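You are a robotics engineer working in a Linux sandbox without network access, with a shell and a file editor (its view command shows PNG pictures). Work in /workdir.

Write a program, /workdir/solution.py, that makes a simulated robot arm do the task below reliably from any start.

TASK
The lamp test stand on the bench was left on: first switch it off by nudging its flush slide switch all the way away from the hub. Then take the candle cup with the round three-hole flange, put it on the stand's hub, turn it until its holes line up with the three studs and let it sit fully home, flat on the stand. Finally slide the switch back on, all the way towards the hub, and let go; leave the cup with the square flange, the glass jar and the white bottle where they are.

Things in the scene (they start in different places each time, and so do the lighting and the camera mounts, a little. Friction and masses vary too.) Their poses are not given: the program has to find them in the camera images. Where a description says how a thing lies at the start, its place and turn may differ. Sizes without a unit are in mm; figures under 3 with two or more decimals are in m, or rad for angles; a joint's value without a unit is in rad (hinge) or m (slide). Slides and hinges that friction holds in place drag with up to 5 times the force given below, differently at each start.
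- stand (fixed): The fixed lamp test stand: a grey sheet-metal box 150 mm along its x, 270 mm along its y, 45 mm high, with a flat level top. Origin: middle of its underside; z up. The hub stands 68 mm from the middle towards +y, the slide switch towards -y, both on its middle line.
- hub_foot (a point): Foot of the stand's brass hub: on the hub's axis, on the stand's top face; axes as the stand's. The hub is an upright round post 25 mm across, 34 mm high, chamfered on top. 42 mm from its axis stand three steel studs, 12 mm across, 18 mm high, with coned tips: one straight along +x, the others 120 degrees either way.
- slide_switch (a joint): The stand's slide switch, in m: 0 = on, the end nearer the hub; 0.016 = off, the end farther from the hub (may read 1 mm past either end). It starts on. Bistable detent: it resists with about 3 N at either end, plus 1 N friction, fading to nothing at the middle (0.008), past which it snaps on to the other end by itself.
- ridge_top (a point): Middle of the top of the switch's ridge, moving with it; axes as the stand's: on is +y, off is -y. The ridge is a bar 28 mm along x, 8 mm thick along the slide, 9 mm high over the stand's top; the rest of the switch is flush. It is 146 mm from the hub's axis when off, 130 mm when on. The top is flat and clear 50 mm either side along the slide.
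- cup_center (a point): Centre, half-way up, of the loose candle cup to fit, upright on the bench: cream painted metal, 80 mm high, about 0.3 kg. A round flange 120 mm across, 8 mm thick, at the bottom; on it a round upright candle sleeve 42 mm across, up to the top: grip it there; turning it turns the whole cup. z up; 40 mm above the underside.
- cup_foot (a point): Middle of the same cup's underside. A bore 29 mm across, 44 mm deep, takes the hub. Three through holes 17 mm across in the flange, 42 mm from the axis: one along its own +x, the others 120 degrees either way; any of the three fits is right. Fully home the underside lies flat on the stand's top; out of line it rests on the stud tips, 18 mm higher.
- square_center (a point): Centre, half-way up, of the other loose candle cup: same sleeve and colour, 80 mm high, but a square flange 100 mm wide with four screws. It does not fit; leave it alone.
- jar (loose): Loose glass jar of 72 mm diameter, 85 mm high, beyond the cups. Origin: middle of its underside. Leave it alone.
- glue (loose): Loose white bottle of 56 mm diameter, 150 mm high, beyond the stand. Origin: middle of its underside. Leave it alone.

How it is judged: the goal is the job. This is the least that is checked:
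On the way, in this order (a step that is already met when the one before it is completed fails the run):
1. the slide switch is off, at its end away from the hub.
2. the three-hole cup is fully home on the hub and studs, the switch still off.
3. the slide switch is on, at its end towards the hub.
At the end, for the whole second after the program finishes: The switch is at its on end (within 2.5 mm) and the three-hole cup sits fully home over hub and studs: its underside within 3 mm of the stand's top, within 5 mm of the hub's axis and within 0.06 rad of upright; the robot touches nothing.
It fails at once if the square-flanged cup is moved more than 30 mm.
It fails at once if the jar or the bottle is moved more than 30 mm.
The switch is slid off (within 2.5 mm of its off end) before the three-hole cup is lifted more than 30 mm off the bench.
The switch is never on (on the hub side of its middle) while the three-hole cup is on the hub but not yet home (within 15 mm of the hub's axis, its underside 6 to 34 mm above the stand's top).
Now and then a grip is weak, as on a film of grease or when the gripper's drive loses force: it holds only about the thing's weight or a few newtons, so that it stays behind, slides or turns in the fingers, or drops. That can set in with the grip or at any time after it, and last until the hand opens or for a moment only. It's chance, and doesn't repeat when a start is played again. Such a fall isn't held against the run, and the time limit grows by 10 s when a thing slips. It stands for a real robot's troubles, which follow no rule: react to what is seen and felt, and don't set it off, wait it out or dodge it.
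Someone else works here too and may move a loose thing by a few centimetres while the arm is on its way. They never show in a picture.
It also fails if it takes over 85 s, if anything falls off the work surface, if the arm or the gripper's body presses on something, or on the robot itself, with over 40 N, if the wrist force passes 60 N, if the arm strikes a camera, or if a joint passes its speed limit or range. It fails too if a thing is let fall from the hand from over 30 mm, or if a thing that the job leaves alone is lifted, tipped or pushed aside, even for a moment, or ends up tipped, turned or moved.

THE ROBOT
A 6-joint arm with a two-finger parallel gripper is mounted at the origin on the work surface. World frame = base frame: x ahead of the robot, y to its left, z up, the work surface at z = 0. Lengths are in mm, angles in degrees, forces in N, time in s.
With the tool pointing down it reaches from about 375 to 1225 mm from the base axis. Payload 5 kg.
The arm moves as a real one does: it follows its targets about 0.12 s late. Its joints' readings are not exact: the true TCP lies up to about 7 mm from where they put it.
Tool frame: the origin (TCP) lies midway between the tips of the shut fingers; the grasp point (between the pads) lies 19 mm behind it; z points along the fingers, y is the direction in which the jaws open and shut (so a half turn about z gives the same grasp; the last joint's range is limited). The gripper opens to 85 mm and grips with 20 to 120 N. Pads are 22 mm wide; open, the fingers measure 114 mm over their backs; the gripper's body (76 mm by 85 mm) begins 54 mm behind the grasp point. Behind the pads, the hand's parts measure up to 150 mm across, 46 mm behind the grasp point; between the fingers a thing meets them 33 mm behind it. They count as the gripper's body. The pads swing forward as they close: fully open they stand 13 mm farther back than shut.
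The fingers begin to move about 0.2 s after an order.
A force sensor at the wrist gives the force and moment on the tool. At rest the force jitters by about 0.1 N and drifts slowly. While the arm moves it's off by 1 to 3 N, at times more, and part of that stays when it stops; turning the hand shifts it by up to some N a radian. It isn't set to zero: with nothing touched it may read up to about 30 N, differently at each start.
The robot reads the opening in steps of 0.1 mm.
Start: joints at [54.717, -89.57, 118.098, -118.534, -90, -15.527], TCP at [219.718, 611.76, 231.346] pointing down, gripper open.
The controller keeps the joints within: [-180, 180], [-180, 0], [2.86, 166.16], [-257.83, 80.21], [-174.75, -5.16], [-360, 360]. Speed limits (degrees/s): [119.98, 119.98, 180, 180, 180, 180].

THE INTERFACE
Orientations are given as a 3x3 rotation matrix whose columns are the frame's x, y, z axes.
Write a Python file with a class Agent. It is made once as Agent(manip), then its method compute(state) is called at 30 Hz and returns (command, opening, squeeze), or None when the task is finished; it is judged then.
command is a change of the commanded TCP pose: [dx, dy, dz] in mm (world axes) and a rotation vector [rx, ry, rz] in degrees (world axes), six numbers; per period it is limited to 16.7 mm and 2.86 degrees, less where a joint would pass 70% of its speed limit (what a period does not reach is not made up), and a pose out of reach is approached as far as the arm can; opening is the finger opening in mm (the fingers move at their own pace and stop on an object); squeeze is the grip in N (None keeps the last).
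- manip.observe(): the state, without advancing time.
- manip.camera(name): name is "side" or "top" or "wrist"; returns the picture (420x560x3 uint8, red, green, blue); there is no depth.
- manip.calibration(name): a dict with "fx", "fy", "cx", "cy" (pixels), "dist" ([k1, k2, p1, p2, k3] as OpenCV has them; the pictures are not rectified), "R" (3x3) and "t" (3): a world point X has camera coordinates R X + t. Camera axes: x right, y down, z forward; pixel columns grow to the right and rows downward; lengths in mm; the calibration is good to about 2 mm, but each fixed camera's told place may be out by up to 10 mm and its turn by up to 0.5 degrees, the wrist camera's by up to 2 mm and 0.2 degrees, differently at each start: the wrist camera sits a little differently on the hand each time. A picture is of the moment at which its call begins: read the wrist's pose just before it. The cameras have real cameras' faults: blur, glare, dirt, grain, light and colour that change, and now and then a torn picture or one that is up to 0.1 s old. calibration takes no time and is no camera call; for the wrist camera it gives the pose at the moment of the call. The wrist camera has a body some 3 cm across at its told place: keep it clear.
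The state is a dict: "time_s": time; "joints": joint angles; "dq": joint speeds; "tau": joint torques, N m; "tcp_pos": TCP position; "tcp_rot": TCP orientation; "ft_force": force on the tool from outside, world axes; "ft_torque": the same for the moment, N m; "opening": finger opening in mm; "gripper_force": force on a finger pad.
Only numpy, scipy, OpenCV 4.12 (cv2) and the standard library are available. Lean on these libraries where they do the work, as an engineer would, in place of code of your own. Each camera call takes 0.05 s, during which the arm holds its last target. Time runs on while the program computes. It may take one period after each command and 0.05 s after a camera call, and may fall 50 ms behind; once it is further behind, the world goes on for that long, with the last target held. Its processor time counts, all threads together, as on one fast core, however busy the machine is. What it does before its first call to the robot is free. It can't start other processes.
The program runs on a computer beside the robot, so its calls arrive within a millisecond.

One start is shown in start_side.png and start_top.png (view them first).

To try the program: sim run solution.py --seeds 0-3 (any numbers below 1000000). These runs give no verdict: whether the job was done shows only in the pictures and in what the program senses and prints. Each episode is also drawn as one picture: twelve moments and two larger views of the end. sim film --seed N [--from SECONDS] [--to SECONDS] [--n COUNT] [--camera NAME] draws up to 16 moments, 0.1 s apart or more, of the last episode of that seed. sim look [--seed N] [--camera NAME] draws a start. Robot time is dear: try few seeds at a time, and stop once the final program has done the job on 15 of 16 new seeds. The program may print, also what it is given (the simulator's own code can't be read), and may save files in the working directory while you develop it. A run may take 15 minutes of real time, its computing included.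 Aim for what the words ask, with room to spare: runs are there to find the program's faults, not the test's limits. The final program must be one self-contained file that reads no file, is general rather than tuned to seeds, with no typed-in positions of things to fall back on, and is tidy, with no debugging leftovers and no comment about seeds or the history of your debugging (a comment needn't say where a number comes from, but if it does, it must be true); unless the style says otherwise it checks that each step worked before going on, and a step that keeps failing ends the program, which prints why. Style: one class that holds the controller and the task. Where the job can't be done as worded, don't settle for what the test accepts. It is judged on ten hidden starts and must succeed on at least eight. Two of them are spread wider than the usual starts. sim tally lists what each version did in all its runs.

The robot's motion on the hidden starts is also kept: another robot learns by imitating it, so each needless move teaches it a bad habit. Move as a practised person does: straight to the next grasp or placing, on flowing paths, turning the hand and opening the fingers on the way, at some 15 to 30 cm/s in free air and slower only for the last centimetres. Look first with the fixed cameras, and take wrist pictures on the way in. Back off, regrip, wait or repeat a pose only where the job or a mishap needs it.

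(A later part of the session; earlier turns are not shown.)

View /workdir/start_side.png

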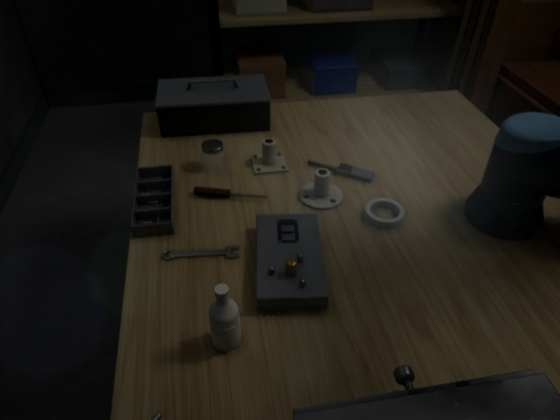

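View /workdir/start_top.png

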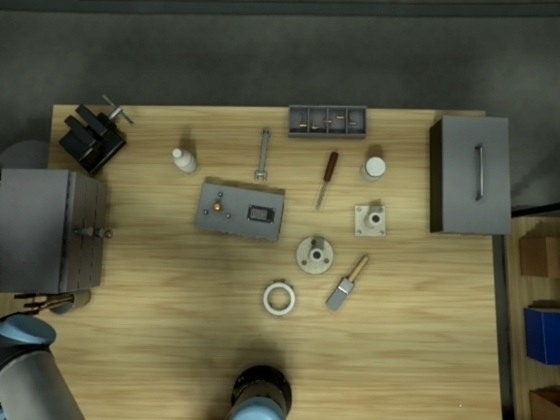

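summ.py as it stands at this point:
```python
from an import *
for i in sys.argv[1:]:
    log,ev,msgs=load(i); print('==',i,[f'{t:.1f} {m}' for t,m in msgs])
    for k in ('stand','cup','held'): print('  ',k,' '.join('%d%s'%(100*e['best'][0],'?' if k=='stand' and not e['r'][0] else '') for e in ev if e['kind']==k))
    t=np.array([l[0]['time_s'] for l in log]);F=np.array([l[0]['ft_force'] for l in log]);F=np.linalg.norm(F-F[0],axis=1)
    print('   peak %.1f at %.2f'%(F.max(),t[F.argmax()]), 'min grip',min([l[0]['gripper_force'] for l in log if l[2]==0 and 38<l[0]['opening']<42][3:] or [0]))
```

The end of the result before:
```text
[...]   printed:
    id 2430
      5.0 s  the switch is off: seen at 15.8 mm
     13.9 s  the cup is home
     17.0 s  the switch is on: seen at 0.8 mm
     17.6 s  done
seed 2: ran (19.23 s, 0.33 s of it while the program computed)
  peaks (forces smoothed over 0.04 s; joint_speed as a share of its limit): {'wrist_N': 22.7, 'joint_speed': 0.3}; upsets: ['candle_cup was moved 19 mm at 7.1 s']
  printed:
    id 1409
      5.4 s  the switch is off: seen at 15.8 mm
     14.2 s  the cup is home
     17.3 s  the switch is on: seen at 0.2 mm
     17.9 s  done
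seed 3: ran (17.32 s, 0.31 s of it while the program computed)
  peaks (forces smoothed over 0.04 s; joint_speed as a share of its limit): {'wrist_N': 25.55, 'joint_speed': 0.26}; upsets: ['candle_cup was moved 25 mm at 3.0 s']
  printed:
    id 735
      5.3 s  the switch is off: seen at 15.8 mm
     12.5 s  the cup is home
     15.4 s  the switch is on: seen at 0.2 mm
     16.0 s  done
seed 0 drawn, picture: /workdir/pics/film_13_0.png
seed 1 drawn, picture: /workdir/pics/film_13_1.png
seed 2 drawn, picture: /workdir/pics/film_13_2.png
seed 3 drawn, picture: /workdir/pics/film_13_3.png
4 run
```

```bash
cd /workdir; python3 summ.py 4963 2430 1409 735; python3 an.py 1409 12.4 14.3 | tail -50;  python3 an.py 735 10.6 12.6 | tail -55; python3 an.py 4963 11.3 12.1 | cut -c1-190
```

View /workdir/v.png

```text
== 4963 ['4.6 the switch is off: seen at 15.0 mm', '11.9 the cup is blocked: lining it up again', '14.2 the cup is blocked: lining it up again', '16.6 the cup is blocked: lining it up again', '18.9 the cup is blocked: lining it up again', '18.9 giving up: the cup will not go down on the hub']
   stand 75? 79? 82 81 81 89 73 77? 88 53 93 86 92 93 88 91 93 88 92 93
   cup 95 93 94 96
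   held 95 93 83 83 81 69 75 67 82 77 93 95 85 80 93 95 85 81 93 95 87 81 93
   peak 17.2 at 14.26 min grip 22.64542132616043
== 2430 ['5.0 the switch is off: seen at 15.8 mm', '13.9 the cup is home', '17.0 the switch is on: seen at 0.8 mm', '17.6 done']
   stand 68? 87? 86 88 88 91 91 83 89 90 81 83 85 87 51? 87 90
   cup 96 96 96 97 98
   held 97 97 89 87 88 87 86 92 90 94 98
   peak 8.8 at 8.95 min grip 0.0
== 1409 ['5.4 the switch is off: seen at 15.8 mm', '14.2 the cup is home', '17.3 the switch is on: seen at 0.2 mm', '17.9 done']
   stand 75 80? 82 85 86 89 94 94 25? 86 90 76 78 80 37? 85 92 94
   cup 87 94 92 94 98
   held 95 94 88 79 75 85 94 96 96 95 98
   peak 27.8 at 13.97 min grip 0.0
== 735 ['5.3 the switch is off: seen at 15.8 mm', '12.5 the cup is home', '15.4 the switch is on: seen at 0.2 mm', '16.0 done']
   stand 81? 86? 89 88 86 86 95 95 83 91 93 84 82 82? 83 85 91 95
   cup 96 95 96 95 95 96 98
   held 97 97 89 94 96 98 98 98 97 98
   peak 26.0 at 5.46 min grip 0.0
12.55 [480.7  121.86 117.01] [480.56 122.05 121.09] [0.27 4.11 0.56] 41.4 23.0 1ms
12.58 [480.7  121.86 116.08] [480.53 122.13 120.12] [0.44 5.05 0.6 ] 41.4 23.1 1ms
12.62 [480.7  121.87 115.15] [480.54 122.17 119.19] [0.85 5.29 1.3 ] 41.4 23.1 1ms
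12.65 [480.7  121.87 114.21] [480.55 122.19 118.27] [0.54 5.57 1.53] 41.4 23.1 1ms
12.68 [480.7  121.88 113.28] [480.56 122.21 117.34] [0.32 5.82 1.92] 41.4 23.1 2ms
12.72 [480.7  121.88 112.35] [480.57 122.22 116.42] [0.75 5.8  2.  ] 41.4 23.2 1ms
12.75 [480.7  121.89 111.41] [480.58 122.22 115.49] [0.98 6.16 1.98] 41.4 23.2 2ms
12.78 [480.7  121.9  110.48] [480.59 122.23 114.57] [0.76 6.45 2.02] 41.4 23.2 2ms
12.82 [480.7  121.91 109.55] [480.59 122.24 113.64] [0.33 6.29 2.15] 41.4 23.2 1ms
12.85 [480.7  121.93 108.61] [480.59 122.24 112.71] [0.25 6.47 2.44] 41.4 23.2 1ms
12.88 [480.7  121.94 107.68] [480.59 122.25 111.78] [0.4  6.2  2.14] 41.4 23.2 1ms
12.92 [480.7  121.95 106.75] [480.59 122.25 110.85] [-0.12  5.85  1.88] 41.4 23.2 1ms
12.95 [480.7  121.96 105.81] [480.6  122.25 109.92] [0.72 5.07 2.04] 41.4 23.2 1ms
12.98 [480.7  121.97 104.88] [480.6  122.26 108.98] [0.54 5.   1.61] 41.4 23.2 1ms
13.02 [480.7  121.98 103.94] [480.6  122.26 108.05] [0.48 5.34 1.89] 41.4 23.2 1ms
13.05 [480.7  121.99 103.01] [480.6  122.27 107.12] [0.72 5.69 1.88] 41.4 23.2 1ms
13.08 [480.7  122.01 102.08] [480.6  122.28 106.18] [0.65 5.21 1.52] 41.4 23.2 1ms
13.12 [480.7  122.02 101.14] [480.6  122.28 105.25] [0.61 5.18 1.81] 41.4 23.2 1ms
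13.15 [480.71 122.03 100.21] [480.6  122.29 104.32] [0.89 4.94 1.99] 41.4 23.2 1ms
13.18 [480.71 122.03  99.28] [480.61 122.3  103.39] [0.52 4.62 1.39] 41.4 23.2 2ms
13.22 [480.71 122.04  98.34] [480.61 122.3  102.45] [0.39 4.65 1.47] 41.4 23.2 1ms
13.25 [480.71 122.05  97.41] [480.61 122.31 101.52] [0.27 5.39 2.23] 41.4 23.2 1ms
13.28 [480.71 122.06  96.48] [480.61 122.31 100.59] [0.75 5.14 1.67] 41.4 23.2 1ms
13.32 [480.71 122.07  96.04] [480.61 122.32  99.66] [0.8  5.03 1.74] 41.4 23.2 1ms
13.35 [480.71 122.07  95.84] [480.61 122.32  98.73] [0.54 4.53 0.99] 41.4 23.2 0ms
13.38 [480.71 122.07  95.64] [480.6  122.33  97.86] [0.69 4.21 1.24] 41.4 23.2 0ms
13.42 [480.71 122.07  95.44] [480.59 122.33  97.14] [0.51 4.29 1.42] 41.4 23.2 0ms
13.45 [480.71 122.07  95.24] [480.59 122.34  96.59] [0.39 4.28 1.51] 41.4 23.2 0ms
13.48 [480.71 122.07  95.04] [480.59 122.34  96.17] [0.65 4.24 1.71] 41.4 23.2 0ms
13.52 [480.71 122.07  94.84] [480.6  122.34  95.84] [0.62 4.39 1.62] 41.4 23.2 0ms
13.55 [480.71 122.07  94.64] [480.61 122.34  95.56] [0.49 4.37 1.44] 41.4 23.2 0ms
13.58 [480.71 122.07  94.44] [480.61 122.33  95.32] [0.4  4.05 1.5 ] 41.4 23.2 0ms
13.62 [480.71 122.07  94.24] [480.61 122.34  95.09] [0.67 4.19 1.99] 41.4 23.2 0ms
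13.65 [480.71 122.07  94.04] [480.61 122.33  94.87] [0.7  4.37 1.89] 41.4 23.2 0ms
13.68 [480.71 122.07  93.84] [480.62 122.33  94.67] [0.62 4.35 1.68] 41.4 23.2 0ms
13.72 [480.71 122.07  93.64] [480.62 122.33  94.47] [0.78 4.13 1.73] 41.4 23.2 0ms
13.75 [480.71 122.07  93.44] [480.62 122.33  94.26] [0.65 4.43 1.68] 41.4 23.2 0ms
13.78 [480.71 122.07  93.24] [480.62 122.33  94.06] [0.84 4.27 1.5 ] 41.4 23.2 0ms
13.82 [480.71 122.07  93.04] [480.62 122.33  93.86] [0.83 4.13 1.83] 41.4 23.2 0ms
13.85 [480.71 122.07  92.84] [480.62 122.33  93.66] [0.61 3.97 1.63] 41.4 23.2 0ms
13.88 [480.61 122.33  93.47] [480.61 122.33  93.47] [-3.87  4.09  8.1 ] 41.4 23.8 15ms
13.97 [480.61 122.33  93.47] [480.65 122.3   93.24] [-14.64   3.01  24.9 ] 41.4 25.4 1ms
14.00 [480.61 122.33  93.47] [480.64 122.35  93.28] [-11.63   2.31  19.19] 41.4 25.0 1ms
14.03 [480.61 122.33  93.47] [480.6  122.39  93.34] [-6.44  1.98 10.89] 41.4 24.1 1ms
14.07 [480.61 122.33  93.47] [480.57 122.42  93.38] [-3.83  1.75  7.31] 41.4 23.7 1ms
14.10 [480.61 122.33  93.47] [480.55 122.44  93.4 ] [-2.47  1.62  5.52] 41.4 23.6 1ms
14.13 [480.61 122.33  93.47] [480.54 122.46  93.41] [-1.98  1.56  4.52] 41.4 23.5 1ms
14.17 [480.61 122.33  93.47] [480.54 122.41  93.41] [ 0.46 -0.27  3.15] 45.0 0.0 1ms
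14.20 [480.61 122.33  94.13] [480.59 122.36  93.44] [ 0.15 -0.37  2.92] 49.7 0.0 25ms
14.28 [480.61 122.33  95.46] [480.62 122.34  93.47] [ 0.32 -0.19  2.69] 61.9 0.0 1ms
10.62 [488.56 281.3  156.36] [488.48 279.83 163.88] [0. 0. 0.] 40.3 26.4 2ms
10.66 [488.52 281.35 153.53] [488.4  280.39 161.97] [-0.13  0.23  0.66] 40.3 26.4 26ms
10.74 [488.51 281.36 152.55] [488.21 280.99 158.06] [0.26 0.26 0.45] 40.3 26.4 2ms
10.78 [488.5  281.37 151.64] [488.25 281.11 156.9 ] [-0.15  0.26  1.05] 40.3 26.4 1ms
10.81 [488.49 281.38 150.73] [488.3  281.2  155.62] [-0.03  0.47  1.17] 40.3 26.4 1ms
10.84 [488.48 281.39 149.81] [488.29 281.23 154.33] [0.17 0.33 0.68] 40.3 26.4 1ms
10.88 [488.48 281.4  148.9 ] [488.27 281.24 153.14] [ 0.2  -0.1   1.12] 40.3 26.4 1ms
10.91 [488.47 281.4  147.98] [488.25 281.25 152.05] [ 0.16 -0.19  1.46] 40.3 26.4 1ms
10.94 [488.47 281.4  147.05] [488.23 281.28 151.03] [ 0.1  -0.22  1.41] 40.3 26.4 1ms
10.97 [488.47 281.4  146.12] [488.22 281.3  150.06] [0.34 0.07 1.67] 40.3 26.5 2ms
11.01 [488.47 281.41 145.2 ] [488.22 281.34 149.12] [0.5  0.93 1.37] 40.3 26.4 2ms
11.04 [488.46 281.41 144.26] [488.23 281.36 148.19] [-0.14  0.59  1.77] 40.3 26.5 3ms
11.07 [488.46 281.41 143.33] [488.23 281.38 147.27] [-0.04  0.75  1.32] 40.3 26.5 2ms
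11.11 [488.46 281.41 142.4 ] [488.24 281.38 146.35] [-0.04  0.39  1.98] 40.3 26.5 2ms
11.14 [488.46 281.41 141.47] [488.25 281.38 145.43] [0.33 0.31 1.62] 40.3 26.5 2ms
11.18 [488.46 281.41 140.54] [488.26 281.39 144.51] [0.02 0.52 1.99] 40.3 26.5 3ms
11.21 [488.46 281.41 139.61] [488.28 281.39 143.59] [0.41 0.55 2.7 ] 40.3 26.5 2ms
11.24 [488.46 281.41 138.67] [488.29 281.39 142.68] [-0.32  0.47  2.83] 40.3 26.5 2ms
11.28 [488.46 281.41 137.74] [488.3  281.39 141.76] [-0.13  0.34  2.5 ] 40.3 26.6 2ms
11.31 [488.46 281.41 136.81] [488.31 281.39 140.84] [0.16 0.4  2.33] 40.3 26.6 2ms
11.34 [488.46 281.41 135.87] [488.31 281.39 139.91] [-0.02  0.11  2.79] 40.3 26.6 1ms
11.38 [488.46 281.41 134.94] [488.31 281.39 138.98] [0.2  0.63 2.94] 40.3 26.6 2ms
11.41 [488.46 281.41 134.01] [488.31 281.39 138.05] [0.18 0.58 2.71] 40.3 26.6 1ms
11.44 [488.46 281.41 133.07] [488.31 281.39 137.12] [-0.23  0.44  2.57] 40.3 26.6 1ms
11.47 [488.46 281.41 132.14] [488.31 281.39 136.18] [-0.39  0.51  2.49] 40.3 26.6 2ms
11.51 [488.46 281.41 131.21] [488.31 281.4  135.25] [-0.04  0.53  2.57] 40.3 26.6 1ms
11.54 [488.46 281.41 130.27] [488.31 281.39 134.32] [-0.19  0.26  2.96] 40.3 26.6 1ms
11.57 [488.46 281.41 129.34] [488.31 281.39 133.38] [-0.31  0.55  2.94] 40.3 26.6 2ms
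11.61 [488.46 281.41 128.41] [488.31 281.4  132.45] [0.16 0.47 2.72] 40.3 26.6 2ms
11.64 [488.46 281.41 127.47] [488.31 281.4  131.52] [0.2  0.08 2.75] 40.3 26.6 2ms
11.68 [488.46 281.41 126.54] [488.31 281.4  130.59] [-0.1  -0.04  2.85] 40.3 26.6 1ms
11.71 [488.46 281.41 125.61] [488.31 281.4  129.65] [-0.12  0.8   3.06] 40.3 26.6 2ms
11.74 [488.46 281.41 124.67] [488.31 281.4  128.72] [0.19 0.75 2.45] 40.3 26.6 2ms
11.78 [488.46 281.41 123.74] [488.31 281.4  127.79] [-0.08  0.11  2.66] 40.3 26.6 3ms
11.81 [488.46 281.41 122.81] [488.31 281.4  126.86] [-0.49  0.51  2.15] 40.3 26.6 2ms
11.84 [488.46 281.41 122.15] [488.31 281.4  125.92] [0.06 0.71 2.2 ] 40.3 26.6 1ms
11.88 [488.46 281.41 121.95] [488.31 281.4  124.99] [0.37 0.48 2.75] 40.3 26.6 0ms
11.91 [488.46 281.41 121.75] [488.3 281.4 124.1] [0.62 0.24 2.49] 40.3 26.6 0ms
11.94 [488.46 281.41 121.55] [488.28 281.39 123.31] [0.13 0.94 2.46] 40.3 26.6 0ms
11.97 [488.46 281.41 121.35] [488.26 281.39 122.7 ] [0.15 0.62 2.14] 40.3 26.6 0ms
12.01 [488.46 281.41 121.15] [488.25 281.39 122.24] [0.28 0.37 2.35] 40.3 26.6 0ms
12.04 [488.46 281.41 120.95] [488.26 281.39 121.89] [-0.    0.49  2.52] 40.3 26.6 0ms
12.07 [488.46 281.41 120.75] [488.27 281.39 121.61] [0.18 0.13 2.54] 40.3 26.6 0ms
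12.11 [488.46 281.41 120.55] [488.28 281.39 121.36] [-0.81 -0.69  4.98] 40.3 26.7 0ms
12.14 [488.33 281.35 121.18] [488.33 281.35 121.18] [-3.1  -3.21 10.42] 40.3 27.2 22ms
12.22 [488.33 281.35 121.18] [488.46 281.28 120.99] [-8.61 -5.76 19.39] 40.3 27.9 0ms
12.26 [488.33 281.35 121.18] [488.45 281.27 121.02] [-6.99 -4.92 16.69] 40.3 27.7 1ms
12.29 [488.33 281.35 121.18] [488.4  281.27 121.09] [-4.85 -3.54 11.9 ] 40.3 27.3 1ms
12.32 [488.33 281.35 121.18] [488.35 281.27 121.13] [-3.17 -2.95  9.18] 40.3 27.1 1ms
12.36 [488.33 281.35 121.18] [488.31 281.28 121.15] [-2.27 -2.5   8.12] 40.3 27.0 1ms
12.39 [488.33 281.35 121.18] [488.29 281.27 121.16] [-2.15 -2.18  7.43] 40.3 26.9 1ms
12.43 [488.33 281.35 121.18] [488.23 281.31 121.1 ] [ 0.09 -0.47  4.73] 43.9 0.0 1ms
12.46 [488.33 281.35 121.85] [488.28 281.33 121.14] [ 0.13 -0.2   4.82] 48.7 0.0 24ms
12.54 [488.33 281.35 123.19] [488.33 281.35 121.19] [0.11 0.3  4.7 ] 60.8 0.0 1ms
12.57 [488.33 281.35 125.19] [488.3  281.34 121.27] [0.28 0.09 4.55] 65.6 0.0 1ms
 1.74 stand 0.76 [557.35 308.86  51.18  -0.54  -0.7  -24.92] hand [357.88 376.66 230.26] prev [557.76 308.38  45.     0.     0.   -24.78] (False, 0.0)
 1.99 stand 0.80 [556.68 308.81  52.79   0.93  -0.68 -24.42] hand [393.71 336.19 216.6 ] prev [557.35 308.86  51.18  -0.54  -0.7  -24.92] (False, 0.0)
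 2.27 stand 0.82 [556.14 308.68  51.11   0.16  -1.24 -24.39] hand [436.65 288.87 196.84] prev [556.86 308.92  52.33   0.52  -0.72 -24.55] (True, np.float64(0.25))
 2.52 stand 0.81 [556.23 308.18  50.17  -0.1   -1.43 -24.62] hand [472.42 249.24 171.22] prev [556.5  308.72  51.5    0.28  -0.99 -24.48] (True, np.float64(0.25))
 2.77 stand 0.81 [555.83 307.89  49.81  -0.15  -1.35 -24.64] hand [500.3  217.91 132.47] prev [556.27 308.56  50.84   0.07  -1.19 -24.54] (True, np.float64(0.25))
 3.02 stand 0.89 [555.28 308.01  48.62  -0.72  -1.15 -24.42] hand [509.02 207.18  93.92] prev [555.97 308.32  50.5   -0.04  -1.26 -24.59] (True, np.float64(0.25))
 4.51 stand 0.74 [556.85 307.02  52.81   0.62  -0.54 -25.  ] hand [500.   186.58  54.74] prev [555.6  308.13  50.27  -0.23  -1.15 -24.54] (True, np.float64(15.0))
 5.74 cup 0.95 [ 484.03 -118.33    6.38    0.77   -0.7   -40.91] hand [491.08  41.49 140.02] prev [ 480.99 -116.64    0.      0.      0.    -42.17] 
 5.92 cup 0.94 [ 483.39 -118.77    5.51    0.47   -0.85  -41.25] hand [488.94  -0.47 141.78] prev [ 484.03 -118.33    6.38    0.77   -0.7   -40.91] 
 6.11 cup 0.95 [ 483.06 -119.46    5.72    0.54   -0.72  -41.42] hand [487.5  -43.18 144.16] prev [ 483.64 -118.48    5.82    0.6    -0.78  -41.09] 
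 6.29 cup 0.97 [ 481.36 -136.56    0.86    0.28   -0.81  -41.81] hand [485.41 -84.26 137.81] prev [ 483.39 -118.66    5.77    0.57   -0.75  -41.21] 
 7.58 held 0.96 [ -0.2   -2.31 -44.76  -0.52  -1.17   1.19] hand [ 482.68 -119.11   49.62] prev [ -0.16  -0.03 -44.12  -0.     0.02   1.01] 
 7.83 held 0.93 [ -0.19  -2.2  -44.92  -0.36  -1.26   1.26] hand [ 482.17 -118.78   61.83] prev [ -0.2   -2.31 -44.76  -0.52  -1.17   1.19] 
 8.07 held 0.83 [ -0.52  -2.19 -45.03  -0.35  -1.08   1.39] hand [ 482.63 -118.55  106.03] prev [ -0.2   -2.26 -44.84  -0.44  -1.21   1.23] 
 8.53 held 0.83 [ -0.46  -2.25 -45.11  -0.39  -1.17   1.27] hand [491.77 -49.12 159.32] prev [ -0.36  -2.22 -44.93  -0.4   -1.15   1.31] 
 9.01 held 0.81 [ -0.23  -2.04 -44.71   0.04   0.08   0.76] hand [506.95  69.95 160.12] prev [ -0.41  -2.24 -45.02  -0.39  -1.16   1.29] 
 9.39 held 0.69 [ -0.39  -1.83 -43.46  -0.02   0.58   0.93] hand [520.25 163.46 159.87] prev [ -0.23  -2.04 -44.71   0.04   0.08   0.76] 
 9.64 held 0.75 [ -0.46  -1.83 -42.97  -0.08   0.83   0.81] hand [531.76 221.48 159.16] prev [ -0.39  -1.83 -43.46  -0.02   0.58   0.93] 
 9.64 stand 0.78 [555.95 308.06  48.92   0.11  -1.4  -24.63] hand [531.76 221.48 159.16] prev [555.6  308.13  50.27  -0.23  -1.15 -24.54] (False, 16.0)
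 9.89 held 0.68 [ -0.3   -1.66 -42.3   -0.01   1.     0.42] hand [545.74 274.06 155.59] prev [ -0.42  -1.83 -43.22  -0.05   0.71   0.87] 
 9.89 stand 0.89 [556.05 308.65  48.85  -0.23  -1.22 -24.6 ] hand [545.74 274.06 155.59] prev [555.92 308.12  49.65  -0.11  -1.22 -24.57] (True, np.float64(16.75))
10.14 held 0.82 [ -0.18  -1.97 -43.53  -0.19   0.45   0.75] hand [553.59 303.2  145.47] prev [ -0.36  -1.74 -42.76  -0.03   0.85   0.65] 
10.14 stand 0.53 [554.67 309.01  45.8   -0.14  -1.53 -24.32] hand [553.59 303.2  145.47] prev [555.96 308.18  49.55  -0.11  -1.22 -24.59] (True, np.float64(9.25))
10.39 held 0.77 [ -0.06  -2.14 -44.18  -0.27   0.13   1.26] hand [554.85 309.73 134.74] prev [ -0.27  -1.86 -43.14  -0.11   0.65   0.7 ] 
10.39 stand 0.93 [555.49 308.74  49.73   0.03  -1.11 -24.41] hand [554.85 309.73 134.74] prev [555.55 308.04  49.06  -0.01  -1.33 -24.52] (True, np.float64(16.5))
11.88 held 0.94 [ -0.01  -1.89 -43.45  -0.07   0.35   0.85] hand [555.71 310.5   96.66] prev [ -0.06  -2.14 -44.18  -0.27   0.13   1.26] 
12.12 held 0.96 [  0.35  -1.98 -44.03  -0.13  -0.17   1.01] hand [555.51 310.45 100.54] prev [ -0.04  -2.02 -43.81  -0.17   0.24   1.06] 
12.12 stand 0.87 [555.53 308.43  49.84   0.02  -1.   -24.52] hand [555.51 310.45 100.54] prev [555.56 308.51  49.36  -0.04  -1.28 -24.48] (True, np.float64(16.75))
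12.38 held 0.86 [ -0.06  -2.15 -44.21  -0.26   0.13   1.03] hand [555.41 310.54 128.8 ] prev [  0.16  -2.   -43.92  -0.15   0.04   1.03] 
12.38 stand 0.92 [555.59 308.5   49.97   0.26  -1.15 -24.54] hand [555.41 310.54 128.8 ] prev [555.55 308.42  49.46  -0.05  -1.22 -24.5 ] (True, np.float64(16.5))
12.62 held 0.80 [ -0.06  -2.14 -44.21  -0.27   0.13   1.07] hand [555.4  310.56 141.85] prev [  0.05  -2.07 -44.07  -0.2    0.08   1.03] 
12.62 stand 0.94 [555.79 308.65  49.86   0.01  -1.25 -24.5 ] hand [555.4  310.56 141.85] prev [555.54 308.48  49.43  -0.04  -1.26 -24.49] (True, np.float64(16.25))
14.18 held 0.94 [ -0.16  -1.88 -43.36  -0.07   0.51   0.8 ] hand [555.83 310.52  96.52] prev [ -0.01  -2.11 -44.14  -0.24   0.11   1.05] 
14.43 held 0.95 [  0.25  -1.96 -43.97  -0.12  -0.06   1.01] hand [555.58 310.49 100.39] prev [ -0.08  -1.99 -43.75  -0.15   0.31   0.93] 
14.43 stand 0.88 [555.58 308.46  49.92   0.05  -0.99 -24.54] hand [555.58 310.49 100.39] prev [555.6  308.54  49.46  -0.05  -1.26 -24.48] (True, np.float64(16.75))
14.68 held 0.86 [ -0.04  -2.15 -44.22  -0.26   0.12   0.98] hand [555.49 310.54 128.68] prev [  0.08  -1.98 -43.86  -0.14   0.13   0.97] 
14.68 stand 0.92 [555.61 308.46  50.06   0.34  -1.07 -24.56] hand [555.49 310.54 128.68] prev [555.57 308.46  49.54  -0.05  -1.19 -24.51] (True, np.float64(16.5))
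14.93 held 0.81 [ -0.06  -2.16 -44.29  -0.26   0.11   1.1 ] hand [555.48 310.55 142.01] prev [  0.02  -2.06 -44.04  -0.2    0.12   0.98] 
14.93 stand 0.93 [555.81 308.58  49.86   0.07  -1.22 -24.52] hand [555.48 310.55 142.01] prev [555.58 308.52  49.58   0.    -1.19 -24.5 ] (True, np.float64(16.5))
16.51 held 0.94 [ -0.1   -1.87 -43.28  -0.08   0.48   0.8 ] hand [555.86 310.43  96.48] prev [ -0.02  -2.11 -44.17  -0.23   0.12   1.04] 
16.76 held 0.95 [  0.28  -1.96 -43.9   -0.13  -0.07   1.  ] hand [555.62 310.38 100.36] prev [ -0.06  -1.99 -43.72  -0.15   0.3    0.92] 
16.76 stand 0.88 [555.6  308.41  49.95   0.07  -0.98 -24.54] hand [555.62 310.38 100.36] prev [555.65 308.54  49.68   0.05  -1.19 -24.5 ] (True, np.float64(16.75))
17.01 held 0.88 [ -0.02  -2.15 -44.21  -0.26   0.1    0.96] hand [555.53 310.47 128.73] prev [  0.11  -1.97 -43.81  -0.14   0.11   0.96] 
17.01 stand 0.92 [555.68 308.44  50.13   0.38  -1.03 -24.59] hand [555.53 310.47 128.73] prev [555.59 308.47  49.81   0.06  -1.13 -24.52] (True, np.float64(16.5))
17.26 held 0.82 [ -0.07  -2.15 -44.24  -0.27   0.12   1.05] hand [555.53 310.47 142.4 ] prev [  0.05  -2.06 -44.01  -0.2    0.11   0.96] 
17.26 stand 0.93 [555.84 308.57  49.89   0.07  -1.2  -24.53] hand [555.53 310.47 142.4 ] prev [555.63 308.52  49.82   0.1   -1.13 -24.51] (True, np.float64(16.5))
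18.88 held 0.93 [ -0.11  -1.87 -43.27  -0.08   0.49   0.79] hand [555.93 310.37  96.38] prev [ -0.01  -2.1  -44.13  -0.23   0.12   1.01] 
11.31 [555.35 310.52 106.27] [555.54 310.51 110.56] [0. 0. 0.] 41.4 22.8 1ms
11.34 [555.35 310.52 105.33] [555.54 310.51 109.63] [ 0.13  0.56 -0.31] 41.4 22.8 1ms
11.38 [555.35 310.52 104.4 ] [555.54 310.52 108.7 ] [ 0.16 -0.11 -0.12] 41.4 22.8 2ms
11.41 [555.35 310.52 103.47] [555.55 310.52 107.77] [ 0.63 -0.22 -0.43] 41.4 22.8 1ms
11.44 [555.35 310.52 102.53] [555.55 310.52 106.84] [ 0.38 -0.03 -0.64] 41.4 22.8 1ms
11.47 [555.35 310.52 101.6 ] [555.55 310.52 105.91] [ 0.55  0.36 -0.9 ] 41.4 22.8 2ms
11.51 [555.35 310.52 100.67] [555.55 310.52 104.97] [ 0.52  0.43 -0.56] 41.4 22.8 1ms
11.54 [555.35 310.52  99.73] [555.56 310.52 104.04] [ 0.51  0.16 -0.43] 41.4 22.8 1ms
11.57 [555.35 310.52  98.8 ] [555.56 310.52 103.11] [0.49 0.47 0.15] 41.4 22.8 2ms
11.61 [555.35 310.52  97.87] [555.56 310.52 102.18] [0.12 0.27 0.15] 41.4 22.8 1ms
11.64 [555.35 310.52  96.93] [555.57 310.52 101.25] [0.27 0.13 0.92] 41.4 22.8 1ms
11.68 [555.35 310.52  96.54] [555.57 310.53 100.32] [ 0.39 -0.12  0.35] 41.4 22.8 1ms
11.71 [555.35 310.52  96.34] [555.57 310.53  99.4 ] [0.54 0.41 0.3 ] 41.4 22.8 0ms
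11.74 [555.35 310.52  96.14] [555.57 310.53  98.53] [ 1.07  0.07 -0.17] 41.4 22.8 0ms
11.78 [555.35 310.52  95.94] [555.55 310.53  97.82] [1.01 0.63 0.11] 41.4 22.8 0ms
11.81 [555.35 310.52  95.74] [555.55 310.53  97.28] [ 0.84  0.72 -0.08] 41.4 22.8 0ms
11.84 [555.35 310.52  95.54] [555.56 310.53  96.87] [ 1.73 -0.69  1.7 ] 41.4 23.0 0ms
11.88 [555.71 310.5   97.32] [555.71 310.5   96.66] [ 1.47 -2.25  3.78] 41.4 23.2 24ms
11.96 [555.69 310.5   98.66] [556.   310.41  96.35] [ 1.74 -4.02  6.86] 41.4 23.5 2ms
11.99 [555.67 310.5  100.66] [556.01 310.38  96.46] [ 1.93 -2.21  1.15] 41.4 23.0 2ms
12.03 [555.65 310.5  103.32] [555.82 310.39  96.77] [ 0.44  0.63 -3.96] 41.4 22.8 2ms
12.06 [555.61 310.5  106.65] [555.6  310.43  97.44] [ 1.63  2.37 -5.42] 41.4 22.9 2ms
12.09 [555.57 310.5  110.66] [555.53 310.45  98.7 ] [ 2.45  2.04 -5.18] 41.4 22.9 2ms
```

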